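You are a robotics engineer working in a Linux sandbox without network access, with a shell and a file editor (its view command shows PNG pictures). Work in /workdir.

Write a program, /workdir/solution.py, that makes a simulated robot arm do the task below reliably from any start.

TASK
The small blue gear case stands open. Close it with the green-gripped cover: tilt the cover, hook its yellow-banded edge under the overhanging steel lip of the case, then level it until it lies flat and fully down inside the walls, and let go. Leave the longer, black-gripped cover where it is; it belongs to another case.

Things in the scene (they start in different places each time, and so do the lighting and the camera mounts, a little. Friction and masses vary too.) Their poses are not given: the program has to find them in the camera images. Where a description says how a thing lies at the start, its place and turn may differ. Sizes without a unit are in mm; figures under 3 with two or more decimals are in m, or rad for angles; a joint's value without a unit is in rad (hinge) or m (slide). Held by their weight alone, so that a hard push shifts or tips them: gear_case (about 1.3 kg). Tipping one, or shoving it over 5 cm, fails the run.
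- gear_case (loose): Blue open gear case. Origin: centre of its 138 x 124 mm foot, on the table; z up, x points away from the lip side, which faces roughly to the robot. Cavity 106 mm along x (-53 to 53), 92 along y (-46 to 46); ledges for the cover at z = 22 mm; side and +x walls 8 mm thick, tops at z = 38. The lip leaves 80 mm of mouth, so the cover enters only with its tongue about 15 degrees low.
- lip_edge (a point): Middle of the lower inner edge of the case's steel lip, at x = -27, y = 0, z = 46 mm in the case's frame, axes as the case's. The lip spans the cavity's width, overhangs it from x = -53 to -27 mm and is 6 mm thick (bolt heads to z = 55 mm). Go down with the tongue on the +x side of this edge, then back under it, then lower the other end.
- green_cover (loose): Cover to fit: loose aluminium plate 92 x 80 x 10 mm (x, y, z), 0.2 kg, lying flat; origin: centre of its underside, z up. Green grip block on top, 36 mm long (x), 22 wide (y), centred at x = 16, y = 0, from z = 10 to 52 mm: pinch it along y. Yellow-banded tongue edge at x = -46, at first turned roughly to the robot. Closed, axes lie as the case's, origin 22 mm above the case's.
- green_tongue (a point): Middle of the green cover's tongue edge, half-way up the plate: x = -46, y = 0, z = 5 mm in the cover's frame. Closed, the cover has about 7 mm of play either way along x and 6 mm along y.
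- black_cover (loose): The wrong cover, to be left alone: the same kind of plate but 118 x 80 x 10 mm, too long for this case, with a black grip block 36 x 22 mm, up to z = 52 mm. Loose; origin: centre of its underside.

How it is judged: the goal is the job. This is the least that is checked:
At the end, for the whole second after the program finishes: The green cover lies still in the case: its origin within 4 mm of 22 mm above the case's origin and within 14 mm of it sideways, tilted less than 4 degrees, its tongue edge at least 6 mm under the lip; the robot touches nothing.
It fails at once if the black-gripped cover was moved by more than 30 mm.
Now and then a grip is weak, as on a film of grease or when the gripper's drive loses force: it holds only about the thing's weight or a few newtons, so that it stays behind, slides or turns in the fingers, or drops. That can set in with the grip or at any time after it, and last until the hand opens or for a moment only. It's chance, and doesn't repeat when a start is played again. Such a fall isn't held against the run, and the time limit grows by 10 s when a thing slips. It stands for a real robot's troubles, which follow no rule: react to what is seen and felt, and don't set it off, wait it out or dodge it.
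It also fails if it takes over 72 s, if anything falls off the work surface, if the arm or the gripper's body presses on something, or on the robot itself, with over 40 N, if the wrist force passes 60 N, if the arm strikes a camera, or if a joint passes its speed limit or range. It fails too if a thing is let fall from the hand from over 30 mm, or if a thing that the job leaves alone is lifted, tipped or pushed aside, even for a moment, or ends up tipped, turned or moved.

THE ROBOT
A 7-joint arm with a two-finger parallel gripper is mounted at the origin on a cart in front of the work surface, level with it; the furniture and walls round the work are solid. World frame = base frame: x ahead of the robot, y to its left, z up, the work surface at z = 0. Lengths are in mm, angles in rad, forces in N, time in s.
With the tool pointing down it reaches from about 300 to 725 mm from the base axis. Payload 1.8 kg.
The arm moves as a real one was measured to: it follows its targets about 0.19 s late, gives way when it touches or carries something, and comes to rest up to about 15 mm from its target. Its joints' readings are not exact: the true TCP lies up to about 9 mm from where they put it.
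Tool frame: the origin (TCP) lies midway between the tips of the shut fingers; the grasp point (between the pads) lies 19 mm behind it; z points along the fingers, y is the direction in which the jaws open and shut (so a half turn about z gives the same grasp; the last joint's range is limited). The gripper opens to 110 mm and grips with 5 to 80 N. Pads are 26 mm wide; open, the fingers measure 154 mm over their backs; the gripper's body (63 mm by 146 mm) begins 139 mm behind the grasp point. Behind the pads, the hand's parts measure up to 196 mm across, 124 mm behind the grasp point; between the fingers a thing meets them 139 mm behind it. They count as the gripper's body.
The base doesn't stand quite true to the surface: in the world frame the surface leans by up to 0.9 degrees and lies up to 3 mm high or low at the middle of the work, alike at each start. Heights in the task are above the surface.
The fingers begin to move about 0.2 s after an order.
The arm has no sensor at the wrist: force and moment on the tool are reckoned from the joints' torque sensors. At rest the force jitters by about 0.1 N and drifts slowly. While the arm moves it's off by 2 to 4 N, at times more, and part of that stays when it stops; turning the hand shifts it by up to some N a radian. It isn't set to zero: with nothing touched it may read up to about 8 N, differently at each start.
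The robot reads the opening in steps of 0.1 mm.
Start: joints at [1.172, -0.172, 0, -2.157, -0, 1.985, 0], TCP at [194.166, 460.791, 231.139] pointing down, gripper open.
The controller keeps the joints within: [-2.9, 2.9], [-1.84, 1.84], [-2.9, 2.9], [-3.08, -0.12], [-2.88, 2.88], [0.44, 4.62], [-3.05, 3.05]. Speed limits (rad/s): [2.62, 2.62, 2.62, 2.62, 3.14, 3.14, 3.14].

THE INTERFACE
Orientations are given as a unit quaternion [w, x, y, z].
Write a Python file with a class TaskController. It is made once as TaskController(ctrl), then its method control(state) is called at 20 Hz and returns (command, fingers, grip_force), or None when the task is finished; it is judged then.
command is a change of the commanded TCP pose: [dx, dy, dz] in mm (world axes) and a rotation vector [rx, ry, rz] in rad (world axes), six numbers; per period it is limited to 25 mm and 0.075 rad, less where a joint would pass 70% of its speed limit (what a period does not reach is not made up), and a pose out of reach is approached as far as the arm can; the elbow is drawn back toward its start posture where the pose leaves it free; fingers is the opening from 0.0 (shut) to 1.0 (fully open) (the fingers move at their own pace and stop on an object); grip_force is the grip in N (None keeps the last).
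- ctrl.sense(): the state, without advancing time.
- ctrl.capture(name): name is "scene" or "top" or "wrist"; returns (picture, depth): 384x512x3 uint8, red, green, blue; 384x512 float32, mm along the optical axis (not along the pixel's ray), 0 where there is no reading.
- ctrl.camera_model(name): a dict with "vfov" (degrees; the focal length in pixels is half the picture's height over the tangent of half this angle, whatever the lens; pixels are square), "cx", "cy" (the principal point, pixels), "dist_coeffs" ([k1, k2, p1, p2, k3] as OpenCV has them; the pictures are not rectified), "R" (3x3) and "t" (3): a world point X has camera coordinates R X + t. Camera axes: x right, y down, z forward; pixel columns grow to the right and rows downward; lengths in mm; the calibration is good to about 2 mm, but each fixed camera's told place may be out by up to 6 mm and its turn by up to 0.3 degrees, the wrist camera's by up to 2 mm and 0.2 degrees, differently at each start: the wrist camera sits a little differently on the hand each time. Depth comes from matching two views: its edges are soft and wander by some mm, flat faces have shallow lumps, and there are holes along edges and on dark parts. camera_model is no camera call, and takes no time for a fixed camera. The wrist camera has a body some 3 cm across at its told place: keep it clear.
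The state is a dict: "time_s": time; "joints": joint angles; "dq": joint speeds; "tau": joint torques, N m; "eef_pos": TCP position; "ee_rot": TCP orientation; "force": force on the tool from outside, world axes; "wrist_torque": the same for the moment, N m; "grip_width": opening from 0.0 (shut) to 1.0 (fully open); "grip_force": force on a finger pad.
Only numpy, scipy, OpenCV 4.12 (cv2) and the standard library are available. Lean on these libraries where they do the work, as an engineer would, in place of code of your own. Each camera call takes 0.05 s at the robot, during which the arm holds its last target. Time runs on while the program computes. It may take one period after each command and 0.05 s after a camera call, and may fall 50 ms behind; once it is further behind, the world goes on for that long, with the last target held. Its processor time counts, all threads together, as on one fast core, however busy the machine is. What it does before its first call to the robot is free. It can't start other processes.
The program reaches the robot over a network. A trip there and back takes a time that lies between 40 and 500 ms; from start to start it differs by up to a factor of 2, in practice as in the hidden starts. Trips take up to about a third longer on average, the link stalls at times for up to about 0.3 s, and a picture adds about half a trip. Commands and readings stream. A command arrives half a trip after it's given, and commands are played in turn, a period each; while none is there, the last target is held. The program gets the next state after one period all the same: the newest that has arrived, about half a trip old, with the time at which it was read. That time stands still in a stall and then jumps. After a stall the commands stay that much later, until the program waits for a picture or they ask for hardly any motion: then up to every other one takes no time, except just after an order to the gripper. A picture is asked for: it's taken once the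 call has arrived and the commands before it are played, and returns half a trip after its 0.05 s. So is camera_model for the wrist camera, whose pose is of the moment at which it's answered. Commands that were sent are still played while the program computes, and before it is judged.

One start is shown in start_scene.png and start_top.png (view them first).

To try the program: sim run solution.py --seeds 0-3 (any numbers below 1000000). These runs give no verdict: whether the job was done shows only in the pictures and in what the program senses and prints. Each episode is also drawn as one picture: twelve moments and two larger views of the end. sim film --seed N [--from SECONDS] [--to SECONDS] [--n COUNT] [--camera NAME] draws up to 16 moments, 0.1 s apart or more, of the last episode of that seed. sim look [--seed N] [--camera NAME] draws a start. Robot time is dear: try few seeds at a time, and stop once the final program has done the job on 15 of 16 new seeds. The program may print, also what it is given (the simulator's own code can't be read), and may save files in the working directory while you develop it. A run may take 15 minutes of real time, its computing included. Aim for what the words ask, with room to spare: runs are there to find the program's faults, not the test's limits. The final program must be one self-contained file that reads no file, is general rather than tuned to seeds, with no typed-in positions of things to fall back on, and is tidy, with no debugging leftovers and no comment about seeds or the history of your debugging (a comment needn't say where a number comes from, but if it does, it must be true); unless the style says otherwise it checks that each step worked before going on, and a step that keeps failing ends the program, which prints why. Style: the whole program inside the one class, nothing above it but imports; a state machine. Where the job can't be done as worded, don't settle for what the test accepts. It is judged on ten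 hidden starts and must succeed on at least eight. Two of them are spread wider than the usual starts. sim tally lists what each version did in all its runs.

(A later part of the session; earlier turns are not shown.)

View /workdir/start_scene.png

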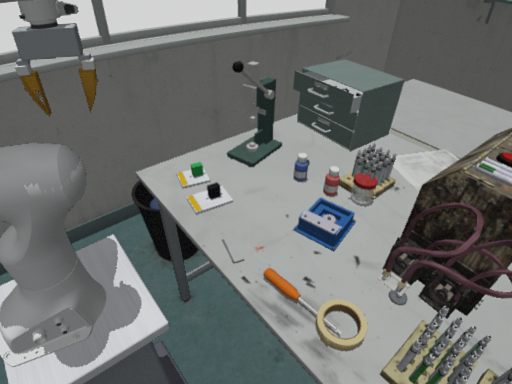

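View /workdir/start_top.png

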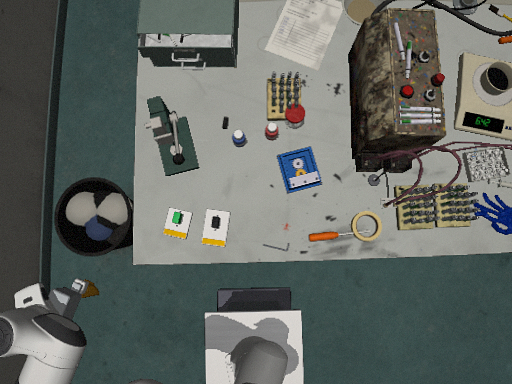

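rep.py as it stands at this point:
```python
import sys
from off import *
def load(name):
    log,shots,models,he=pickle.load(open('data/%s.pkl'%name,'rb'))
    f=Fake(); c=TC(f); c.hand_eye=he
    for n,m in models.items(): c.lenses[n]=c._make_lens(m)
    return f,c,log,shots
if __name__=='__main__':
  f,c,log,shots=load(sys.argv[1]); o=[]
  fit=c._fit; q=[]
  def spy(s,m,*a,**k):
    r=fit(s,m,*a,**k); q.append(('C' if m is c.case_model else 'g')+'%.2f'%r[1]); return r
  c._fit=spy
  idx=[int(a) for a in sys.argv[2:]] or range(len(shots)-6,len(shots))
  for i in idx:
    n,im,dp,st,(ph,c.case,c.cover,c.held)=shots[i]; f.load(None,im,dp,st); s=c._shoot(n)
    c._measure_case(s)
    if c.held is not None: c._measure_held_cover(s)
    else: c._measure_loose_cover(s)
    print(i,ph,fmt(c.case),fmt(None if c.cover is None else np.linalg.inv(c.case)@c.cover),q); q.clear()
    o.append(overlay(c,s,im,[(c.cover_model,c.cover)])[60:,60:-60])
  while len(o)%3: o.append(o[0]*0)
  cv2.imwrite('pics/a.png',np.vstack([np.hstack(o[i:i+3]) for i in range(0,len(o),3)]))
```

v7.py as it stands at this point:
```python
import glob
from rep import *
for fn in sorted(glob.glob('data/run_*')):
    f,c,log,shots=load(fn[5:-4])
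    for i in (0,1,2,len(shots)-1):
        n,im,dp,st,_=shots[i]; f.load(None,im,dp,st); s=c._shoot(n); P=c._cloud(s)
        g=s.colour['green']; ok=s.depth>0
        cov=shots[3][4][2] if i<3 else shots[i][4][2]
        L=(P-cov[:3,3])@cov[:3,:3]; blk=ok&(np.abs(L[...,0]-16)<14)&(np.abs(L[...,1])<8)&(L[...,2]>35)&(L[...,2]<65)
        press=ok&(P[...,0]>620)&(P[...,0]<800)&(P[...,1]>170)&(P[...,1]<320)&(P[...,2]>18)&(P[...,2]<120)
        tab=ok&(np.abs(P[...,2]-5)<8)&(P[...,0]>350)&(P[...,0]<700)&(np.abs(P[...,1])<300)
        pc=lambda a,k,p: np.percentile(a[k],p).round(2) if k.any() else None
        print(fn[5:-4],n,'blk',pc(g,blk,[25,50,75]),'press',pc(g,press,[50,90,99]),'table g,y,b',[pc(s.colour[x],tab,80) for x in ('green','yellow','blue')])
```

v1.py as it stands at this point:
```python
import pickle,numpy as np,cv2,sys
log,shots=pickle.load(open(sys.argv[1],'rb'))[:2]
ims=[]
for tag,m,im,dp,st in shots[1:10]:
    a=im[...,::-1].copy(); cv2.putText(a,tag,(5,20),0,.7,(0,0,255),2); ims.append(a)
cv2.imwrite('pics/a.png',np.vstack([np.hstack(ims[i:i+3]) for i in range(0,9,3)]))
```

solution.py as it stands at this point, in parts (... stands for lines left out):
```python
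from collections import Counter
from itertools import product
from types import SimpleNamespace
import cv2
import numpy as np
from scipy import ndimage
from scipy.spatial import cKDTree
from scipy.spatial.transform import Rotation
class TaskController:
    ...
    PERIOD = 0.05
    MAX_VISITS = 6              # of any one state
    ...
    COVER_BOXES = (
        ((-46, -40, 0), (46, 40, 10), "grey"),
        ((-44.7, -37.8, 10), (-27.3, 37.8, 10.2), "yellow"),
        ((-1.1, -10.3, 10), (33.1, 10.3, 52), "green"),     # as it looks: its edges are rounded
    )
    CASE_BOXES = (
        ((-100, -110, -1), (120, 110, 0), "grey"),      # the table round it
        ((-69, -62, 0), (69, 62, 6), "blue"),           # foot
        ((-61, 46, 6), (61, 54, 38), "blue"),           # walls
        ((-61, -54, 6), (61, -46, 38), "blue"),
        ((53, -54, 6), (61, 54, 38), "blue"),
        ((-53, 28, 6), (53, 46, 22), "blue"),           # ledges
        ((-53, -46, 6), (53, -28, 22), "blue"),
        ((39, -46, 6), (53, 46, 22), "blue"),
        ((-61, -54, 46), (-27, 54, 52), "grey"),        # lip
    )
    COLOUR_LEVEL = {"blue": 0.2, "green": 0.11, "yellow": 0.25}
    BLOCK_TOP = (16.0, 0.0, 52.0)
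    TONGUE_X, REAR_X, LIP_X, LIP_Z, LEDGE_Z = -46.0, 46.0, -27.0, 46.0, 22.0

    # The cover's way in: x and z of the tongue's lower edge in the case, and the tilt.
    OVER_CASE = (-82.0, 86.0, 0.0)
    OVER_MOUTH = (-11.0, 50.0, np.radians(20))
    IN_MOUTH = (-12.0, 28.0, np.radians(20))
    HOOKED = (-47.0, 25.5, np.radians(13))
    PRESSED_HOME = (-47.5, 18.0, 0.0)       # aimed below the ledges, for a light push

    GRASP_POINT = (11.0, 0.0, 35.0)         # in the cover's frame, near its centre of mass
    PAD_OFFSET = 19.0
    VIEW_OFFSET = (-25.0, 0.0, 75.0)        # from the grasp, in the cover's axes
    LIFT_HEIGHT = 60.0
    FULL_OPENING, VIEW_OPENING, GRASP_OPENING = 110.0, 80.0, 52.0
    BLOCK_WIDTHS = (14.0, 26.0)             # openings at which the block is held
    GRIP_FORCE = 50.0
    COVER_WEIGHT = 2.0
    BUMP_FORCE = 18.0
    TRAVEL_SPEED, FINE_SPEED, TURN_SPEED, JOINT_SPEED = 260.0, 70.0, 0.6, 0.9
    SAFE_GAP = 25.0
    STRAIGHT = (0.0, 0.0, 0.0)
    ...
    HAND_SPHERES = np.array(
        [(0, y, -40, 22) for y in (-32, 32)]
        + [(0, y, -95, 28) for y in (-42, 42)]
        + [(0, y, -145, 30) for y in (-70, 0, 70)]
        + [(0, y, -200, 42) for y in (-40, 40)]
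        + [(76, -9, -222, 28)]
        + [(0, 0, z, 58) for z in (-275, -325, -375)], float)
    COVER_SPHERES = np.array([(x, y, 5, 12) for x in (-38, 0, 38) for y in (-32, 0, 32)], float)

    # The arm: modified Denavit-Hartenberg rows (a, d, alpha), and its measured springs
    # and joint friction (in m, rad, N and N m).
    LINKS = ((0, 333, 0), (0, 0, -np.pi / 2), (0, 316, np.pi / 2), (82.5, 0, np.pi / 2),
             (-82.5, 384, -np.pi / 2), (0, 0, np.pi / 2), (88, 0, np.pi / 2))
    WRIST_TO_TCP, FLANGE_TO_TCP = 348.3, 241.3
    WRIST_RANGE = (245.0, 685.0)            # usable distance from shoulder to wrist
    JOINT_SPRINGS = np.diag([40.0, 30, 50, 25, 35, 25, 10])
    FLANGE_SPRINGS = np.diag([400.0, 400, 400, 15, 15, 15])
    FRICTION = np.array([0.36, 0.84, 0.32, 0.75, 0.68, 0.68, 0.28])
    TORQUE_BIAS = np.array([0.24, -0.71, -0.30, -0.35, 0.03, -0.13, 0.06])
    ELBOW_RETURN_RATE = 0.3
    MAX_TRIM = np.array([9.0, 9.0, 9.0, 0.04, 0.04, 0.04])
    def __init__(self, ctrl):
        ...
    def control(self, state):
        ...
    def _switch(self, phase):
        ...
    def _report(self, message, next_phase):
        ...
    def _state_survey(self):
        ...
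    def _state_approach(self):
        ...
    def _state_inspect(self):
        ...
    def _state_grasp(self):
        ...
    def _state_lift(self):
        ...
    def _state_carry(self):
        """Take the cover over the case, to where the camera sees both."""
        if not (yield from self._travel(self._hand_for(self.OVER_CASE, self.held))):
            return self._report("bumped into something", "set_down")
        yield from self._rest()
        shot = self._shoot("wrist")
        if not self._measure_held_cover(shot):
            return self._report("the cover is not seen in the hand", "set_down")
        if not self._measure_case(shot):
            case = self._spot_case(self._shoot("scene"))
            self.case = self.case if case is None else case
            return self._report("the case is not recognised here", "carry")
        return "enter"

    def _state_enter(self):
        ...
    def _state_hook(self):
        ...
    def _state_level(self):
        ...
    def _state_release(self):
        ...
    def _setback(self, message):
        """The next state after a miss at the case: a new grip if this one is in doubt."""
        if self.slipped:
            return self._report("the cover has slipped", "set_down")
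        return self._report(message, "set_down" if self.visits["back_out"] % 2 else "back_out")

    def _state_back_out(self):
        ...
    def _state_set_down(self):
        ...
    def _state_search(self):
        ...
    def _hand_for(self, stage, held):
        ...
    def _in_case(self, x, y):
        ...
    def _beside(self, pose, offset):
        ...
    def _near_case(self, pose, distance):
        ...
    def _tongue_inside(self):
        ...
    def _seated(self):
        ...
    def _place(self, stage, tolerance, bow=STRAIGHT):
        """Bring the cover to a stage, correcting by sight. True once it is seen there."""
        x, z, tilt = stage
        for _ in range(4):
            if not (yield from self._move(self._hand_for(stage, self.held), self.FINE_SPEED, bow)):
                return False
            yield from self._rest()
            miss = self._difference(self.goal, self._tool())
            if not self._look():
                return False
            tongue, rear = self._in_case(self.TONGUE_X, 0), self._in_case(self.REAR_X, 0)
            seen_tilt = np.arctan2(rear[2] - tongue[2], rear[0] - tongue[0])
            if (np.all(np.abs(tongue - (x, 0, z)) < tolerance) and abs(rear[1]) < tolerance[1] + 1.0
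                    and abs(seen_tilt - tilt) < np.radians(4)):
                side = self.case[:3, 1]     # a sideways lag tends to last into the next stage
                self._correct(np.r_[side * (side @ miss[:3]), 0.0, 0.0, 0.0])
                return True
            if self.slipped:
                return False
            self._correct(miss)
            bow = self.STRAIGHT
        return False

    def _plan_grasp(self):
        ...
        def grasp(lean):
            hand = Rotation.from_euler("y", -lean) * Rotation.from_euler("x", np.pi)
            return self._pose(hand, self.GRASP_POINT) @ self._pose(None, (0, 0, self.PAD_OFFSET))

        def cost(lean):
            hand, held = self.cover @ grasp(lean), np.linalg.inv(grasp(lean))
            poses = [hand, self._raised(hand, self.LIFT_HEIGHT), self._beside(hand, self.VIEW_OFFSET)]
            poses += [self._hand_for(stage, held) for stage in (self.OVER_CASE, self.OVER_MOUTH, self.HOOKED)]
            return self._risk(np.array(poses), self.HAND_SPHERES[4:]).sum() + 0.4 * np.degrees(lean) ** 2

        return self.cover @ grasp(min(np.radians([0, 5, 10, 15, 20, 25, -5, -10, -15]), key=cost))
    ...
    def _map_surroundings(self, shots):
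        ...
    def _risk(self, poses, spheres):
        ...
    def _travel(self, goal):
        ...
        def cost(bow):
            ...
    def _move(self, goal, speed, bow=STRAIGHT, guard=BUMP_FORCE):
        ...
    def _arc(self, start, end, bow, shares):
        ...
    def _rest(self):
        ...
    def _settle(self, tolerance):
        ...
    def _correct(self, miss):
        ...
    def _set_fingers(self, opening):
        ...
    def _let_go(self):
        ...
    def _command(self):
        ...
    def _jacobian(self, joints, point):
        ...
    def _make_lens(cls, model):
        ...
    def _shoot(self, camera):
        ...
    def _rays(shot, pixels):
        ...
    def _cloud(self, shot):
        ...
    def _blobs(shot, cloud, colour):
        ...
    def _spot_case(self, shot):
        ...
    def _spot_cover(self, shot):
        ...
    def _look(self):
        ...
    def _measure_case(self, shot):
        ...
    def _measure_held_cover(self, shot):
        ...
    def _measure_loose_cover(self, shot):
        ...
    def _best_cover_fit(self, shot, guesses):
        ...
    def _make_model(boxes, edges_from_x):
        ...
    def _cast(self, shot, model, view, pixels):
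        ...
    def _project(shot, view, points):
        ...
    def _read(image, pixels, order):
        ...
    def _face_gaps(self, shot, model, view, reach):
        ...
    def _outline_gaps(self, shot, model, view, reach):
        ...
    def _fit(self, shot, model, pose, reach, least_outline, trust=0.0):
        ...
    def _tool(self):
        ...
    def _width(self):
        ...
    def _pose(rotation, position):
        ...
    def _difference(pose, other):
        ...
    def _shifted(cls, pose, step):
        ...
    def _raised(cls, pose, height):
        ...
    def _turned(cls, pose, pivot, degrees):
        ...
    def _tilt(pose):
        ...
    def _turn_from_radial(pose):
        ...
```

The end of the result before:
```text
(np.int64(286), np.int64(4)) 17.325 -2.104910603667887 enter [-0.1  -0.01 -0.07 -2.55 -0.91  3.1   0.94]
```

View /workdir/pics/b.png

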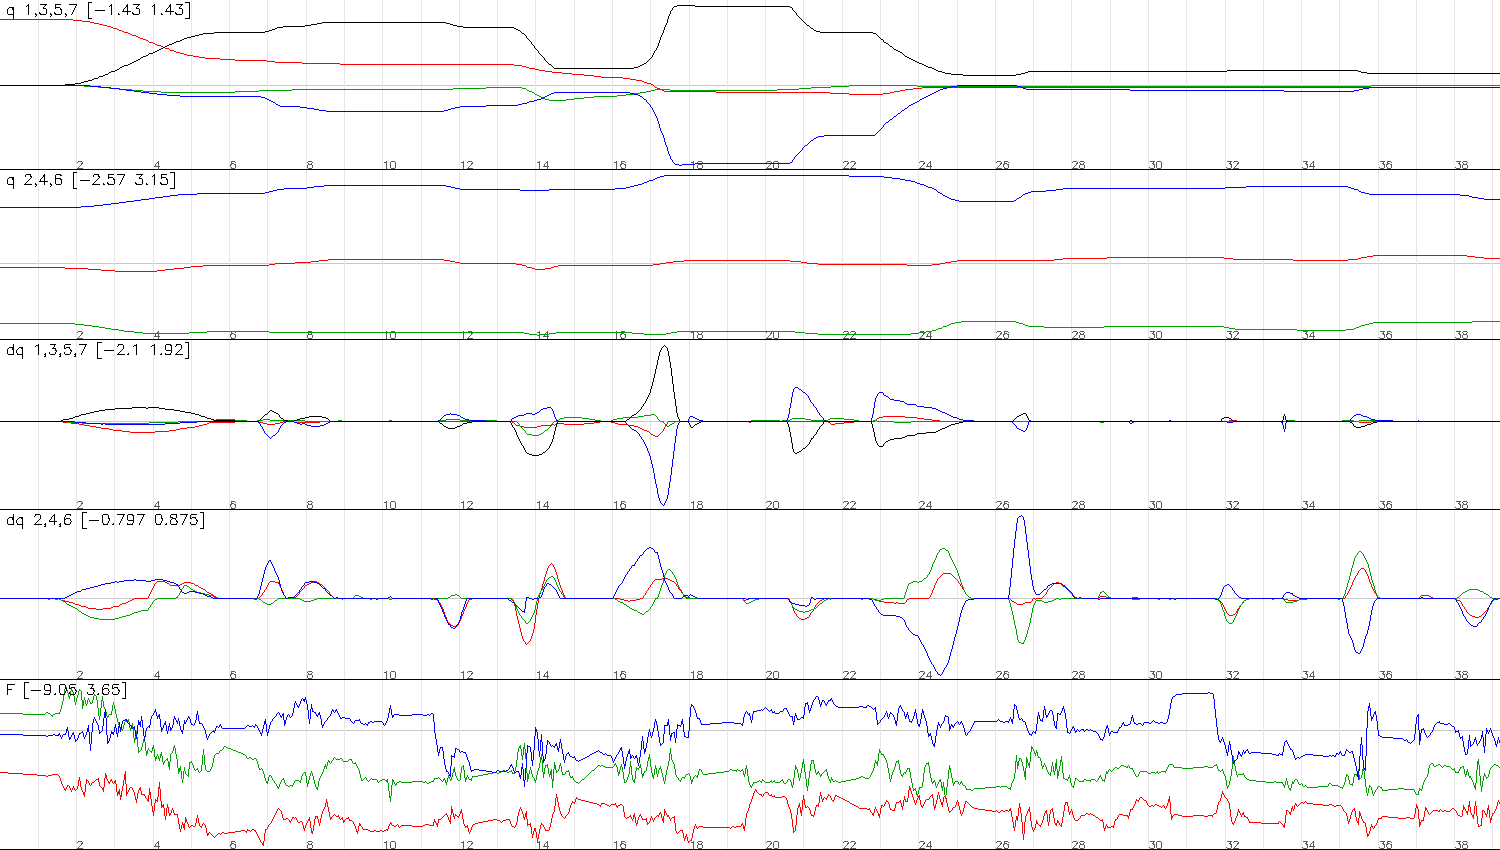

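```bash
cd /workdir; python3 - <<'E'
s=open('solution.py').read()
def rep(a,b):
    global s
    assert s.count(a)==1,a
    s=s.replace(a,b)
rep("(-11.0, 50.0, np.radians(20))","(-11.0, 52.0, np.radians(17))")
rep("(-12.0, 28.0, np.radians(20))","(-13.0, 28.5, np.radians(17))")
rep('''            return self._risk(np.array(poses), self.HAND_SPHERES[4:]).sum() + 0.4 * np.degrees(lean) ** 2

        return self.cover @ grasp(min(np.radians([0, 5, 10, 15, 20, 25, -5, -10, -15]), key=cost))''',
'''            straight_wrist = 4.0 * max(lean - 10, 0) ** 2      # lean and tilt add up at the case
            return self._risk(np.array(poses), self.HAND_SPHERES[4:]).sum() + 0.4 * lean ** 2 + straight_wrist

        return self.cover @ grasp(min(range(-15, 30, 5), key=cost))''')
rep('''Rotation.from_euler("y", -lean) * Rotation.from_euler("x", np.pi)''','''Rotation.from_euler("xy", (180, -lean), degrees=True)''')
rep('''"set_down" if self.visits["back_out"] % 2 else''','''"set_down" if self.visits["back_out"] else''')
rep('''        for _ in range(4):
            if not (yield from self._move(self._hand_for(stage''','''        for slack in (1.0, 1.0, 1.2, 1.4, 1.5):
            if not (yield from self._move(self._hand_for(stage''')
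rep('''            if (np.all(np.abs(tongue - (x, 0, z)) < tolerance) and abs(rear[1]) < tolerance[1] + 1.0
''','''            allowed = slack * np.array(tolerance)
            if (np.all(np.abs(tongue - (x, 0, z)) < allowed) and abs(rear[1]) < allowed[1] + 1.0
''')
rep('''and its measured springs
    # and joint friction''','''and a model of its
    # springs and joint friction''')
open('solution.py','w').write(s)
E
cat > basin.py <<'E'
import glob
from rep import *
rng=np.random.default_rng(0); res={}
for fn in sorted(glob.glob('data/run_*')):
    f,c,log,shots=load(fn[5:-4])
    n,im,dp,st,(ph,case,c.cover,held)=[s for s in shots if s[4][0]=='carry'][-1]; f.load(None,im,dp,st); s=c._shoot(n)
    c.case=case; c._measure_case(s); ref=c.case
    for d in (12,18,24,30):
        for a in rng.uniform(0,6.3,4):
            c.case=c._shifted(ref,np.r_[d*np.cos(a),d*np.sin(a),rng.uniform(-12,12),0,0,rng.uniform(-.06,.06)]); ok=c._measure_case(s)
            e=np.linalg.norm(c.case[:3,3]-ref[:3,3]); res.setdefault(('case',d),[]).append('ok' if ok and e<1.5 else 'WRONG' if ok else 'fail')
    c.held=held; c._measure_held_cover(s); H=c.held; T=c._tool()
    for sl,tu in ((8,0),(20,0),(0,12),(0,-25),(10,-20),(25,-10),(-6,8)):
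        c.held=np.linalg.inv(T)@c._raised(c._turned(T@H,c.GRASP_POINT,(0,-tu,0)),sl); ok=c._measure_held_cover(s)
        e=np.linalg.norm(c.held[:3,3]-H[:3,3]); res.setdefault(('held',sl,tu),[]).append('ok' if ok and e<1.5 else 'WRONG' if ok else 'fail')
from collections import Counter
for k,v in res.items(): print(k,dict(Counter(v)))
E
python3 basin.py
```

```text
('case', 12) {'ok': 40}
('case', 18) {'ok': 40}
('case', 24) {'ok': 30, 'fail': 10}
('case', 30) {'fail': 35, 'ok': 5}
('held', 8, 0) {'ok': 10}
('held', 20, 0) {'ok': 10}
('held', 0, 12) {'ok': 10}
('held', 0, -25) {'ok': 10}
('held', 10, -20) {'ok': 10}
('held', 25, -10) {'ok': 10}
('held', -6, 8) {'ok': 10}
```

```bash
cd /workdir; python3 - <<'E'
s=open('solution.py').read()
def rep(a,b):
    global s
    assert s.count(a)==1,a
    s=s.replace(a,b)
rep('''        if not self._measure_case(shot):
            case = self._spot_case(self._shoot("scene"))
            self.case = self.case if case is None else case
            return self._report("the case is not recognised here", "carry")
        return "enter"
''','''        rough = self.case
        for shift in ((0, 0, 0), (20, 0, 0), (-20, 0, 0), (0, 20, 0), (0, -20, 0)):
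            self.case = self._pose(None, shift) @ rough
            if self._measure_case(shot):
                return "enter"
        spotted = self._spot_case(self._shoot("scene"))
        self.case = rough if spotted is None else spotted
        return self._report("the case is not recognised here", "carry")
''')
open('solution.py','w').write(s)
E
cat solution.py; awk 'length>115' solution.py
```

```text
from collections import Counter
from itertools import product
from types import SimpleNamespace

import cv2
import numpy as np
from scipy import ndimage
from scipy.spatial import cKDTree
from scipy.spatial.transform import Rotation


class TaskController:
    """Closes the gear case with the green-gripped cover.

    A state machine. Each state is a generator method that yields once per control
    period and returns the name of the next state:

        survey > approach > inspect > grasp > lift > carry > enter > hook > level
               > release > inspect > done

    set_down, back_out and search recover from a slip, a jam and a drop.

    The fixed cameras give rough poses and the obstacles. Fine poses come from fitting
    box models to the wrist picture, which shows the held cover and the case together,
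    so that errors of the joint readings and of the camera mount largely cancel.
    Poses are 4x4 matrices; units are mm, rad, N and s.
    """

    PERIOD = 0.05
    MAX_VISITS = 6              # of any one state

    # Shapes as boxes: (low corner, high corner, colour).
    COVER_BOXES = (
        ((-46, -40, 0), (46, 40, 10), "grey"),
        ((-44.7, -37.8, 10), (-27.3, 37.8, 10.2), "yellow"),
        ((-1.1, -10.3, 10), (33.1, 10.3, 52), "green"),     # as it looks: its edges are rounded
    )
    CASE_BOXES = (
        ((-100, -110, -1), (120, 110, 0), "grey"),      # the table round it
        ((-69, -62, 0), (69, 62, 6), "blue"),           # foot
        ((-61, 46, 6), (61, 54, 38), "blue"),           # walls
        ((-61, -54, 6), (61, -46, 38), "blue"),
        ((53, -54, 6), (61, 54, 38), "blue"),
        ((-53, 28, 6), (53, 46, 22), "blue"),           # ledges
        ((-53, -46, 6), (53, -28, 22), "blue"),
        ((39, -46, 6), (53, 46, 22), "blue"),
        ((-61, -54, 46), (-27, 54, 52), "grey"),        # lip
    )
    COLOUR_LEVEL = {"blue": 0.2, "green": 0.11, "yellow": 0.25}
    BLOCK_TOP = (16.0, 0.0, 52.0)
    TONGUE_X, REAR_X, LIP_X, LIP_Z, LEDGE_Z = -46.0, 46.0, -27.0, 46.0, 22.0

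    # The cover's way in: x and z of the tongue's lower edge in the case, and the tilt.
    OVER_CASE = (-82.0, 86.0, 0.0)
    OVER_MOUTH = (-11.0, 52.0, np.radians(17))
    IN_MOUTH = (-13.0, 28.5, np.radians(17))
    HOOKED = (-47.0, 25.5, np.radians(13))
    PRESSED_HOME = (-47.5, 18.0, 0.0)       # aimed below the ledges, for a light push

    GRASP_POINT = (11.0, 0.0, 35.0)         # in the cover's frame, near its centre of mass
    PAD_OFFSET = 19.0
    VIEW_OFFSET = (-25.0, 0.0, 75.0)        # from the grasp, in the cover's axes
    LIFT_HEIGHT = 60.0
    FULL_OPENING, VIEW_OPENING, GRASP_OPENING = 110.0, 80.0, 52.0
    BLOCK_WIDTHS = (14.0, 26.0)             # openings at which the block is held
    GRIP_FORCE = 50.0
    COVER_WEIGHT = 2.0
    BUMP_FORCE = 18.0
    TRAVEL_SPEED, FINE_SPEED, TURN_SPEED, JOINT_SPEED = 260.0, 70.0, 0.6, 0.9
    SAFE_GAP = 25.0
    STRAIGHT = (0.0, 0.0, 0.0)

    # The hand as spheres (x, y, z, radius) in the tool frame; the held cover in its own.
    HAND_SPHERES = np.array(
        [(0, y, -40, 22) for y in (-32, 32)]
        + [(0, y, -95, 28) for y in (-42, 42)]
        + [(0, y, -145, 30) for y in (-70, 0, 70)]
        + [(0, y, -200, 42) for y in (-40, 40)]
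        + [(76, -9, -222, 28)]
        + [(0, 0, z, 58) for z in (-275, -325, -375)], float)
    COVER_SPHERES = np.array([(x, y, 5, 12) for x in (-38, 0, 38) for y in (-32, 0, 32)], float)

    # The arm: modified Denavit-Hartenberg rows (a, d, alpha), and a model of its
    # springs and joint friction (in m, rad, N and N m).
    LINKS = ((0, 333, 0), (0, 0, -np.pi / 2), (0, 316, np.pi / 2), (82.5, 0, np.pi / 2),
             (-82.5, 384, -np.pi / 2), (0, 0, np.pi / 2), (88, 0, np.pi / 2))
    WRIST_TO_TCP, FLANGE_TO_TCP = 348.3, 241.3
    WRIST_RANGE = (245.0, 685.0)            # usable distance from shoulder to wrist
    JOINT_SPRINGS = np.diag([40.0, 30, 50, 25, 35, 25, 10])
    FLANGE_SPRINGS = np.diag([400.0, 400, 400, 15, 15, 15])
    FRICTION = np.array([0.36, 0.84, 0.32, 0.75, 0.68, 0.68, 0.28])
    TORQUE_BIAS = np.array([0.24, -0.71, -0.30, -0.35, 0.03, -0.13, 0.06])
    ELBOW_RETURN_RATE = 0.3
    MAX_TRIM = np.array([9.0, 9.0, 9.0, 0.04, 0.04, 0.04])

    def __init__(self, ctrl):
        self.ctrl = ctrl
        self.cover_model = self._make_model(self.COVER_BOXES, -np.inf)
        self.case_model = self._make_model(self.CASE_BOXES, self.LIP_X + 0.5)
        self.lenses = {}

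        self.state = None
        self.goal = None                # where the TCP should be
        self.trim = np.zeros(6)         # learnt correction to the goal
        self.aim = None                 # goal with trim, as of the last command
        self.target = None              # the pose that the robot has been given
        self.joint_sense = np.zeros(7)  # the way each joint last moved, -1 to 1
        self.joint_speed = 0.0          # of the fastest joint, as last commanded
        self.opening = self.FULL_OPENING
        self.home = self.home_joints = self.hand_eye = self.trip = None

        self.case = self.cover = None   # poses in the world
        self.held = None                # the cover's pose in the tool frame, while gripped
        self.slipped = False            # whether it had moved there at the last look
        self.obstacles = self.free_table = None

        self.visits = Counter()
        self.phase = self.steps = None
        self._switch("survey")

    # ------------------------------------------------------------------ state machine

    def control(self, state):
        self.state = state
        if self.goal is None:
            self.home = self.goal = self.aim = self.target = self._tool()
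            self.home_joints = np.array(state["joints"])
        if self.held is not None and self._width() < self.BLOCK_WIDTHS[0]:
            self.cover = self._tool() @ self.held
            self._switch(self._report("the cover has left the fingers", "search"))
        while self.steps is not None:
            try:
                next(self.steps)
                return self._command(), self.opening / self.FULL_OPENING, self.GRIP_FORCE
            except StopIteration as end:
                self._switch(end.value)
        return None

    def _switch(self, phase):
        self.visits[phase] += 1
        if self.visits[phase] > self.MAX_VISITS:
            phase = self._report(f"step '{phase}' was tried {self.MAX_VISITS} times", "failed")
        self.phase = phase
        self.steps = None if phase in ("done", "failed") else getattr(self, "_state_" + phase)()

    def _report(self, message, next_phase):
        print(f"{self.state['time_s']:.1f} s, {self.phase}: {message} -> {next_phase}")
        return next_phase

    def _state_survey(self):
        """Find the case, the cover and the obstacles with the fixed cameras."""
        shots = [self._shoot("top"), self._shoot("scene")]
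        asked = self.state["time_s"]
        self.lenses["wrist"] = self._make_lens(self.ctrl.camera_model("wrist"))
        self.state = self.ctrl.sense()
        self.trip = float(np.clip(self.state["time_s"] - asked, 0.1, 0.5))
        self.hand_eye = np.linalg.inv(self._tool()) @ self.lenses["wrist"].pose

        for shot in shots:
            self.case = self._spot_case(shot) if self.case is None else self.case
            self.cover = self._spot_cover(shot) if self.cover is None else self.cover
        if self.case is None or self.cover is None:
            yield
            return self._report("the case or the green cover is not in sight", "survey")
        self._map_surroundings(shots)
        return "approach"

    def _state_approach(self):
        """Bring the open hand above the cover."""
        self.opening = self.VIEW_OPENING
        if not (yield from self._travel(self._beside(self._plan_grasp(), self.VIEW_OFFSET))):
            return self._report("bumped into something", "search")
        return "inspect"

    def _state_inspect(self):
        """Measure how the cover lies; the job is done if it is seated in the case."""
        yield from self._rest()
        shot = self._shoot("wrist")
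        self._measure_case(shot)
        if not self._measure_loose_cover(shot):
            return self._report("the cover is not recognised here", "search")
        if self._seated():
            under = self.LIP_X - self._in_case(self.TONGUE_X, 0)[0]
            return self._report(f"the cover is seated, its tongue {under:.0f} mm under the lip", "done")
        if self._tilt(self.cover) > np.radians(50):
            return self._report("the cover has fallen over", "failed")
        if abs(self._turn_from_radial(self.cover)) > 2.6:
            return self._report("the cover is turned beyond the wrist's range", "failed")
        return "grasp"

    def _state_grasp(self):
        """Lower the fingers round the green block and pinch it."""
        grasp = self._plan_grasp()
        self.opening = self.GRASP_OPENING
        arrived = ((yield from self._move(self._beside(grasp, (0, 0, 50)), 1.5 * self.FINE_SPEED))
                   and (yield from self._move(grasp, self.FINE_SPEED)))
        if not arrived or (yield from self._settle(2.5)) > 7.0:
            return self._report("the fingers did not get round the block", "search")
        yield from self._set_fingers(0.0)
        if not self.BLOCK_WIDTHS[0] < self._width() < self.BLOCK_WIDTHS[1]:
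            return self._report(f"the fingers stopped at {self._width():.0f} mm", "search")
        self.held = np.linalg.inv(self._tool()) @ self.cover
        if not self._look():
            return self._report("the cover is not seen in the hand", "search")
        return "hook" if self._tongue_inside() else "lift"

    def _state_lift(self):
        """Raise the cover and check that it came along as gripped."""
        rise = np.clip(self.case[2, 3] + 90.0 - self.cover[2, 3], 35.0, self.LIFT_HEIGHT)
        if not (yield from self._move(self._raised(self.goal, rise), 1.7 * self.FINE_SPEED)):
            return self._report("the cover is caught on something", "set_down")
        yield from self._rest()
        if not self._look() or self.slipped:
            return self._report("the cover has slipped", "set_down")
        return "carry"

    def _state_carry(self):
        """Take the cover over the case, to where the camera sees both."""
        if not (yield from self._travel(self._hand_for(self.OVER_CASE, self.held))):
            return self._report("bumped into something", "set_down")
        yield from self._rest()
        shot = self._shoot("wrist")
        if not self._measure_held_cover(shot):
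            return self._report("the cover is not seen in the hand", "set_down")
        rough = self.case
        for shift in ((0, 0, 0), (20, 0, 0), (-20, 0, 0), (0, 20, 0), (0, -20, 0)):
            self.case = self._pose(None, shift) @ rough
            if self._measure_case(shot):
                return "enter"
        spotted = self._spot_case(self._shoot("scene"))
        self.case = rough if spotted is None else spotted
        return self._report("the case is not recognised here", "carry")

    def _state_enter(self):
        """Tilt the cover and lower its tongue into the mouth, clear of the lip."""
        if not (yield from self._place(self.OVER_MOUTH, (5.0, 2.0, 5.0), bow=(0.0, 0.0, 18.0))):
            return self._setback("the cover is not lined up over the mouth")
        if not (yield from self._place(self.IN_MOUTH, (7.0, 4.0, 4.0))):
            return self._setback("the tongue did not go into the mouth")
        return "hook"

    def _state_hook(self):
        """Slide the tongue under the lip."""
        if not (yield from self._place(self.HOOKED, (2.5, 3.0, 4.5))):
            return self._setback("the tongue did not go under the lip")
        return "level"

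    def _state_level(self):
        """Lower the rear end until the cover lies on the ledges."""
        yield from self._move(self._hand_for(self.PRESSED_HOME, self.held), 0.6 * self.FINE_SPEED)
        yield from self._rest()
        if not self._look():
            return self._report("the cover is not seen in the hand", "set_down")
        corners = [self._in_case(x, y) for x, y in product((self.TONGUE_X, self.REAR_X), (-40, 40))]
        if max(corner[2] for corner in corners) > self.LEDGE_Z + 7.0:
            return self._report("the cover is not down inside the walls", "hook")
        return "release"

    def _state_release(self):
        """Let go and draw back."""
        yield from self._let_go()
        self.opening = self.VIEW_OPENING
        yield from self._move(self._raised(self.goal, self.VIEW_OFFSET[2]), 1.7 * self.FINE_SPEED)
        return "inspect"

    def _setback(self, message):
        """The next state after a miss at the case: a new grip if this one is in doubt."""
        if self.slipped:
            return self._report("the cover has slipped", "set_down")
        return self._report(message, "set_down" if self.visits["back_out"] else "back_out")

    def _state_back_out(self):
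        """Leave the case the way the cover came in, for a fresh try."""
        self.trim = np.zeros(6)
        if self._tongue_inside():
            yield from self._move(self._hand_for(self.IN_MOUTH, self.held), self.FINE_SPEED)
        yield from self._move(self._raised(self._hand_for(self.OVER_MOUTH, self.held), 30.0), self.FINE_SPEED)
        return "carry"

    def _state_set_down(self):
        """Lower a badly held cover until it is supported, so that it can be gripped anew."""
        self.trim = np.zeros(6)
        pads = np.array([0.0, 0.0, -self.PAD_OFFSET, 1.0])
        support = self.case[2, 3] + (self.LEDGE_Z if self._near_case(self.goal, 60.0) else 0.0)
        drop = (self.goal @ pads)[2] - support - (np.linalg.inv(self.held) @ pads)[2] + 3.0
        lowest = self._raised(self.goal, -drop)
        for _ in range(6):
            arrived = yield from self._move(lowest, 0.8 * self.FINE_SPEED, guard=6.0)
            if not arrived:     # a real support keeps the hand from following a little further
                self.goal = self._raised(self.goal, -12.0)
            yield from self._rest()
            if arrived or self._tool()[2, 3] - self.goal[2, 3] > 7.0:
                self.cover = self._tool() @ self.held
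                return "search"
        return self._report("found no support for the cover", "failed")

    def _state_search(self):
        """Open the hand, draw back and find the cover again."""
        yield from self._let_go()
        height = self.case[2, 3] + (130.0 if self._near_case(self.goal, 130.0) else 82.0)
        clear = self._raised(self.goal, max(height - self.goal[2, 3], 0.0))
        yield from self._move(clear, 2.0 * self.FINE_SPEED, guard=2.0 * self.BUMP_FORCE)
        self.opening = self.VIEW_OPENING
        yield from self._rest()
        for camera in ("wrist", "scene", "top"):
            cover = self._spot_cover(self._shoot(camera))
            if cover is not None:
< truncated lines 308-582 >
...shot, pixels):
        return np.concatenate([(pixels - shot.centre) / shot.focal, np.ones_like(pixels[..., :1])], axis=-1)

    def _cloud(self, shot):
        """The world point of every pixel."""
        pixels = np.dstack(np.meshgrid(np.arange(512.0), np.arange(384.0)))
        return (self._rays(shot, pixels) * shot.depth[..., None]) @ shot.pose[:3, :3].T + shot.pose[:3, 3]

    @staticmethod
    def _blobs(shot, cloud, colour):
        """Patches of a colour that lie low on the table within reach, as (area, points)."""
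        x, y, z = np.moveaxis(cloud, 2, 0)
        mask = (shot.colour[colour] > 1) & (shot.depth > 0)
        mask &= (z > -25) & (z < 125) & (x > 280) & (np.hypot(x, y) < 850)
        joined = cv2.morphologyEx(mask.astype(np.uint8), cv2.MORPH_CLOSE, np.ones((3, 3), np.uint8))
        _, labels, stats, _ = cv2.connectedComponentsWithStats(joined)
        patches = [mask & (labels == 1 + i) for i in np.flatnonzero(stats[1:, cv2.CC_STAT_AREA] >= 20)]
        return [(np.sum((shot.depth[patch] / shot.focal) ** 2), cloud[patch]) for patch in patches]

    def _spot_case(self, shot):
        """Rough pose of the case: a blue rectangle of its size, with the steel lip on one side."""
        cloud = self._cloud(shot)
        for _, points in sorted(self._blobs(shot, cloud, "blue"), key=lambda blob: -blob[0]):
            centre, size, angle = cv2.minAreaRect(points[:, :2].astype(np.float32))
            if min(size) < 80 or max(size) > 170:
                continue
            around = cloud[(shot.depth > 0) & (shot.colour["blue"] < 1)] - (*centre, 0)
            distance = np.linalg.norm(around[:, :2], axis=1)
            table = np.median(around[(distance > 100) & (distance < 130), 2])
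            lip = around[(distance < 70) & (np.abs(around[:, 2] - table - 48) < 14), :2]
            heading = -lip.mean(0) if len(lip) > 20 else centre
            yaw = max(np.radians(angle + 90.0 * np.arange(4)),
                      key=lambda turn: np.dot(heading, (np.cos(turn), np.sin(turn))))
            return self._pose(Rotation.from_euler("z", yaw), (*centre, table))
        return None

    def _spot_cover(self, shot):
        """Rough pose of the cover: the green block, turned by where the yellow band lies."""
        cloud = self._cloud(shot)
        yellow = cloud[(shot.colour["yellow"] > 1) & (shot.depth > 0)]
        found = []
        for area, points in self._blobs(shot, cloud, "green"):
            if not 350 < area < 3500:
                continue
            top = np.percentile(points[:, 2], 85)
            centre = points[points[:, 2] > top - 15, :2].mean(0)
            if self.cover is not None and np.linalg.norm(centre - self.cover[:2, 3]) > 300:
                continue
            offset = centre - yellow[:, :2]
            band = (np.abs(np.linalg.norm(offset, axis=1) - 57) < 22) & (np.abs(top - yellow[:, 2] - 42) < 27)
            if band.sum() >= 15:
                heading = offset[band].mean(0)
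            elif self.cover is not None:
                heading = self.cover[:2, 0]
            else:
                continue
            turn = Rotation.from_euler("z", np.arctan2(heading[1], heading[0]))
            found.append((band.sum(), self._pose(turn, (*centre, top) - turn.apply(self.BLOCK_TOP))))
        return max(found, key=lambda item: item[0])[1] if found else None

    def _look(self):
        """Measure the held cover, and the case too if enough of it shows."""
        shot = self._shoot("wrist")
        self._measure_case(shot)
        return self._measure_held_cover(shot)

    def _measure_case(self, shot):
        """Update the case's pose. True if it was well in view; a glimpse only adjusts it."""
        if not self._near_case(self._tool(), 150.0):
            return False
        pose, quality = self._fit(shot, self.case_model, self.case, 22.0, least_outline=50)
        in_view = quality > 0.7
        if not in_view:
            pose, quality = self._fit(shot, self.case_model, self.case, 6.0, least_outline=10, trust=1.0)
        if quality > 0.7:
            self.case = pose
        return in_view

    def _measure_held_cover(self, shot):
        """Update the cover's pose in the hand, allowing that it has slid or turned there."""
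        tool = self._tool()
        expected = tool @ self.held
        guesses = [self._turned(self._raised(expected, -slide), self.GRASP_POINT, (0, turn, 0))
                   for slide, turn in product((0, 15, 30), (0, -15, 15, -30))]
        cover = self._best_cover_fit(shot, guesses)
        self.slipped = cover is None
        if cover is None:
            return False
        change = self._difference(cover, expected)
        self.slipped = np.linalg.norm(change[:3]) > 4.0 or np.linalg.norm(change[3:]) > np.radians(5)
        self.cover, self.held = cover, np.linalg.inv(tool) @ cover
        return True

    def _measure_loose_cover(self, shot):
        """Update the pose of the cover where it lies in view, flat or not."""
        rough = self._spot_cover(shot)
        if rough is None:
            return False
        tilts = ((0, 0), (0, -18), (0, 18), (20, 0), (-20, 0))
        cover = self._best_cover_fit(shot, [self._turned(rough, self.BLOCK_TOP, (*tilt, yaw))
                                            for yaw, tilt in product((0, 35, -35), tilts)])
        if cover is not None:
            self.cover = cover
        return cover is not None

    def _best_cover_fit(self, shot, guesses):
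        best, best_quality = None, 0.6
        for guess in guesses:
            pose, quality = self._fit(shot, self.cover_model, guess, 14.0, least_outline=25)
            if quality > best_quality:
                best, best_quality = pose, quality
            if best_quality > 0.8:
                break
        return best

    # ------------------------------------------------------------------ model fitting

    @staticmethod
    def _make_model(boxes, edges_from_x):
        """Sample points on the tops and along the edges of a set of boxes."""
        tops, edges, directions = [], [], []
        for low, high, _ in boxes:
            size = np.subtract(high, low)
            pitch = max(4.0, size[0] / 20.0)
            spans = [np.linspace(low[i] + 3.5, high[i] - 3.5, int((size[i] - 7) / pitch) + 1) for i in (0, 1)]
            tops += [(x, y, high[2]) for x, y in product(*spans)]
            for axis in range(3):
                corners = [(low[i], high[i]) for i in range(3)]
                corners[axis] = np.arange(low[axis] + 3.0, high[axis] - 2.0, 7.0 if axis == 2 else 2.5)
                points = [point for point in product(*corners) if point[0] >= edges_from_x]
                edges += points
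                directions += [np.eye(3)[axis]] * len(points)
        return SimpleNamespace(
            low=np.array([box[0] for box in boxes], float), high=np.array([box[1] for box in boxes], float),
            colours=np.array([box[2] for box in boxes] + ["grey"]),
            tops=np.array(tops), edges=np.array(edges), directions=np.array(directions))

    def _cast(self, shot, model, view, pixels):
        """The model's depth and colour at some pixels; view is its pose in the camera."""
        origin = np.linalg.inv(view)[:3, 3]
        slopes = 1.0 / (self._rays(shot, pixels) @ view[:3, :3] + 1e-12)[:, None]
        one, other = (model.low - origin) * slopes, (model.high - origin) * slopes
        near, far = np.minimum(one, other).max(2), np.maximum(one, other).min(2)
        depth = np.where(near <= far, near, np.inf)
        nearest = depth.min(1)
        return nearest, model.colours[np.where(np.isfinite(nearest), depth.argmin(1), -1)]

    @staticmethod
    def _project(shot, view, points):
        seen = points @ view[:3, :3].T + view[:3, 3]
        return shot.focal * seen[:, :2] / seen[:, 2:] + shot.centre, seen[:, 2]

    @staticmethod
    def _read(image, pixels, order):
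        return ndimage.map_coordinates(image, (pixels[..., 1], pixels[..., 0]), order=order)

    def _face_gaps(self, shot, model, view, reach):
        """Points on the model's visible tops, their normals, and the measured gaps along those."""
        pixels, depth = self._project(shot, view, model.tops)
        measured = self._read(shot.depth, pixels, 0)
        use = (self._cast(shot, model, view, pixels)[0] > depth - 1.0) & (measured > depth - reach - 3.0)
        seen = self._rays(shot, pixels[use]) * measured[use, None]
        gaps = (seen - view[:3, 3]) @ view[:3, 2] - model.tops[use, 2]
        return model.tops[use], np.tile((0.0, 0.0, 1.0), (len(gaps), 1)), gaps

    def _outline_gaps(self, shot, model, view, reach):
        """Points on the model's colour outlines, their normals, and the gaps to those seen."""
        pixels, depth = self._project(shot, view, model.edges)
        along = self._project(shot, view, model.edges + model.directions)[0] - pixels
        across = along[:, ::-1] * (1, -1) / (np.linalg.norm(along, axis=1, keepdims=True) + 1e-9)
        colour_a, colour_b = (self._cast(shot, model, view, pixels + side * across)[1] for side in (0.1, -0.1))
        on_outline = (colour_a != colour_b) & np.all((pixels > 8) & (pixels < (504, 376)), axis=1)

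        points, outward, gaps = [], [], []
        span = int(np.ceil(reach * shot.focal / np.linalg.norm(view[:3, 3])))
        steps = np.arange(-span, span + 1.0)
        for colour in self.COLOUR_LEVEL:
            chosen = np.flatnonzero(on_outline & ((colour_a == colour) | (colour_b == colour)))
            out = across[chosen] * np.where(colour_a[chosen] == colour, -1.0, 1.0)[:, None]
            lines = pixels[chosen, None] + steps[:, None] * out[:, None]
            level = self._read(shot.colour[colour], lines, 1) - 0.6
            inner, outer = level[:, :-1], level[:, 1:]
            crossing = np.where((inner > 0) & (outer <= 0),
                                steps[:-1] + inner / np.maximum(inner - outer, 1e-6), 3.0 * span)
            shift = crossing[np.arange(len(chosen)), np.abs(crossing).argmin(1)]
            edge = pixels[chosen] + np.where(shift > span, 0.0, shift)[:, None] * out

            # Chroma mixes linearly, so its area across the blur places the edge without bias.
            chroma = self._read(shot.chroma[colour], edge[:, None] + np.c_[-2.0:4.0] * out[:, None], 1)
            share = (chroma - chroma[:, -1:]) / np.maximum(chroma[:, :1] - chroma[:, -1:], 1.0)
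            shift += np.clip(share, 0.0, 1.0).sum(1) - 2.5

            clear = np.ones(len(chosen), bool)
            if colour != "green":       # the fingers touch the block's outline but do not hide it
                nearby = self._read(shot.depth, edge[:, None] + np.c_[[-2.0, 2.0, 4.0, 6.0]] * out[:, None], 0)
                in_front = np.where(nearby > 0, depth[chosen, None] - nearby, 0.0)
                clear = (in_front[:, 1:].max(1) < reach + 5.0) & (in_front[:, 0] < reach + 35.0)
            points.append(model.edges[chosen[clear]])
            outward.append(np.c_[out, -np.sum(out * self._rays(shot, pixels[chosen])[:, :2], axis=1)][clear])
            gaps.append((shift * depth[chosen] / shot.focal)[clear])
        return np.vstack(points), np.vstack(outward) @ view[:3, :3], np.concatenate(gaps)

    def _fit(self, shot, model, pose, reach, least_outline, trust=0.0):
        """Refine a pose by depth and outlines, searching ever nearer; also gives a quality, 0 to 1.

        With trust, the given pose is kept in whatever the picture leaves open.
        """
        view = np.linalg.inv(shot.pose) @ pose
        damping = np.diag([0.2, 0.2, 0.2, 300.0, 300.0, 300.0])
        prior = trust * np.diag([0.5, 0.5, 0.5, 4e4, 4e4, 4e4])
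        moved = np.zeros(6)
        for gate in np.geomspace(reach, 3.0, 8):
            face_points, face_normals, face_gaps = self._face_gaps(shot, model, view, gate)
            edge_points, edge_normals, edge_gaps = self._outline_gaps(shot, model, view, gate)
            if len(face_gaps) < 25 or len(edge_gaps) < least_outline:
                return pose, 0.0
            normals, gaps = np.vstack([face_normals, edge_normals]), np.r_[face_gaps, edge_gaps]
            rows = np.hstack([normals, np.cross(np.vstack([face_points, edge_points]), normals)])
            weights = np.maximum(1.0 - (gaps / gate) ** 2, 0.0) ** 2
            weights[:len(face_gaps)] *= 0.4
            step = np.linalg.solve(rows.T * weights @ rows + damping + prior,
                                   rows.T * weights @ gaps - prior @ moved)
            view = view @ self._pose(Rotation.from_rotvec(step[3:]), step[:3])
            moved += step

        on_face, on_edge = np.abs(face_gaps) < 2.5, np.abs(edge_gaps) < 1.8
        sideways = np.abs(edge_normals[on_edge, 1]) > 0.7
        if not trust and min(sideways.sum(), (~sideways).sum()) < 6:    # not fixed along and across
            return pose, 0.0
        quality = min(on_face.mean(), on_edge.mean())
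        if model is self.cover_model:                                   # the block's top always shows
            top = self.BLOCK_TOP[2]
            quality = min(quality, 0.2 + np.sum(on_face & (face_points[:, 2] == top))
                          / np.sum(model.tops[:, 2] == top))
        return shot.pose @ view, quality

    # ------------------------------------------------------------------ small helpers

    def _tool(self):
        w, x, y, z = self.state["ee_rot"]
        return self._pose(Rotation.from_quat((x, y, z, w)), self.state["eef_pos"])

    def _width(self):
        return self.state["grip_width"] * self.FULL_OPENING

    @staticmethod
    def _pose(rotation, position):
        pose = np.eye(4)
        pose[:3, 3] = position
        if rotation is not None:
            pose[:3, :3] = rotation.as_matrix()
        return pose

    @staticmethod
    def _difference(pose, other):
        """Shift and rotation vector, in the outer frame's axes, that take other to pose."""
        turn = Rotation.from_matrix(pose[:3, :3] @ other[:3, :3].T).as_rotvec()
        return np.concatenate([pose[:3, 3] - other[:3, 3], turn])

    @classmethod
    def _shifted(cls, pose, step):
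        return cls._pose(Rotation.from_rotvec(step[3:]) * Rotation.from_matrix(pose[:3, :3]),
                         pose[:3, 3] + step[:3])

    @classmethod
    def _raised(cls, pose, height):
        return cls._pose(None, (0.0, 0.0, height)) @ pose

    @classmethod
    def _turned(cls, pose, pivot, degrees):
        """The pose turned about its own x, y and z axes, through a point given in its frame."""
        turn = Rotation.from_euler("xyz", degrees, degrees=True)
        return pose @ cls._pose(turn, pivot - turn.apply(pivot))

    @staticmethod
    def _tilt(pose):
        return np.arccos(np.clip(pose[2, 2], -1.0, 1.0))

    @staticmethod
    def _turn_from_radial(pose):
        """The angle from the line out of the robot's base to the pose's x axis."""
        return np.angle(complex(*pose[:2, 0]) / complex(*pose[:2, 3]))
```

```bash
cd /workdir; python3 - <<'E'
s=open('solution.py').read()
def rep(a,b):
    global s
    assert s.count(a)==1,a
    s=s.replace(a,b)
rep("    GRIP_FORCE = 50.0\n","    GRIP_FORCE, WEAK_GRIP = 50.0, 12.0\n")
rep('''        return "hook" if self._tongue_inside() else "lift"
''','''        if self.state["grip_force"] < self.WEAK_GRIP:
            return self._report("the grip is weak", "search")
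        return "hook" if self._tongue_inside() else "lift"
''')
rep('''        if not self._look() or self.slipped:
            return self._report("the cover has slipped", "set_down")
''','''        if not self._look() or self.slipped:
            return self._report("the cover has slipped", "set_down")
        if self.state["grip_force"] < self.WEAK_GRIP:
            return self._report("the grip is weak", "set_down")
''')
rep("so its area across the blur places the edge without bias.","so its area across the blur places the edge more exactly.")
rep('''        ((-1.1, -10.3, 10), (33.1, 10.3, 52), "green"),     # as it looks: its edges are rounded''','''        ((-1.1, -10.3, 10), (33.1, 10.3, 52), "green"),     # as its outline shows in pictures''')
open('solution.py','w').write(s)
E
cat > ends.py <<'E'
import sys,glob,cv2,numpy as np,os
o=[]
for s in sys.argv[1:]:
    fn=max(glob.glob('pics/film_*_%s.png'%s),key=os.path.getmtime); im=cv2.imread(fn)
    first=cv2.resize(im[60:190,70:230],(320,260)); last=cv2.resize(im[510:640,970:1130],(320,260))
    w=im[760:1020,170:450].copy(); cv2.putText(w,s,(5,20),0,.7,(0,0,255),2)
    o.append(np.hstack([first,last,w]))
if len(o)%2: o.append(o[0]*0)
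cv2.imwrite('pics/a.png',np.vstack([np.hstack(o[i:i+2]) for i in range(0,len(o),2)]))
E
sim run solution.py --seeds 100-103 | grep -v drawn; sim run solution.py --seeds 104-107 | grep -v drawn; python3 ends.py $(seq 100 107)
```

View /workdir/pics/a.png

```text
seed 100: ran (26.86 s, 0.41 s of it while the program computed)
  peaks (forces smoothed over 0.04 s; joint_speed as a share of its limit): {'wrist_N': 2.97, 'joint_speed': 0.23}
  printed:
    25.4 s, inspect: the cover is seated, its tongue 18 mm under the lip -> done
seed 101: ran (31.12 s, 0.35 s of it while the program computed)
  peaks (forces smoothed over 0.04 s; joint_speed as a share of its limit): {'wrist_N': 3.08, 'joint_speed': 0.21}
  printed:
    29.6 s, inspect: the cover is seated, its tongue 19 mm under the lip -> done
seed 102: ran (27.75 s, 0.35 s of it while the program computed)
  peaks (forces smoothed over 0.04 s; joint_speed as a share of its limit): {'wrist_N': 2.99, 'joint_speed': 0.2}
  printed:
    26.3 s, inspect: the cover is seated, its tongue 20 mm under the lip -> done
seed 103: ran (27.19 s, 0.31 s of it while the program computed)
  peaks (forces smoothed over 0.04 s; joint_speed as a share of its limit): {'wrist_N': 3.67, 'joint_speed': 0.28}
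  printed:
    25.7 s, inspect: the cover is seated, its tongue 19 mm under the lip -> done
4 run
seed 104: ran (30.94 s, 0.42 s of it while the program computed)
  peaks (forces smoothed over 0.04 s; joint_speed as a share of its limit): {'wrist_N': 3.69, 'joint_speed': 0.27}
  printed:
    29.4 s, inspect: the cover is seated, its tongue 17 mm under the lip -> done
seed 105: ran (31.15 s, 0.37 s of it while the program computed)
  peaks (forces smoothed over 0.04 s; joint_speed as a share of its limit): {'wrist_N': 2.53, 'joint_speed': 0.19}
  printed:
    29.6 s, inspect: the cover is seated, its tongue 19 mm under the lip -> done
seed 106: ran (34.15 s, 0.25 s of it while the program computed)
  peaks (forces smoothed over 0.04 s; joint_speed as a share of its limit): {'wrist_N': 2.65, 'joint_speed': 0.29}
  printed:
    32.7 s, inspect: the cover is seated, its tongue 19 mm under the lip -> done
seed 107: ran (32.06 s, 0.2 s of it while the program computed)
  peaks (forces smoothed over 0.04 s; joint_speed as a share of its limit): {'wrist_N': 9.02, 'joint_speed': 0.22}
  printed:
    30.6 s, inspect: the cover is seated, its tongue 18 mm under the lip -> done
4 run
```

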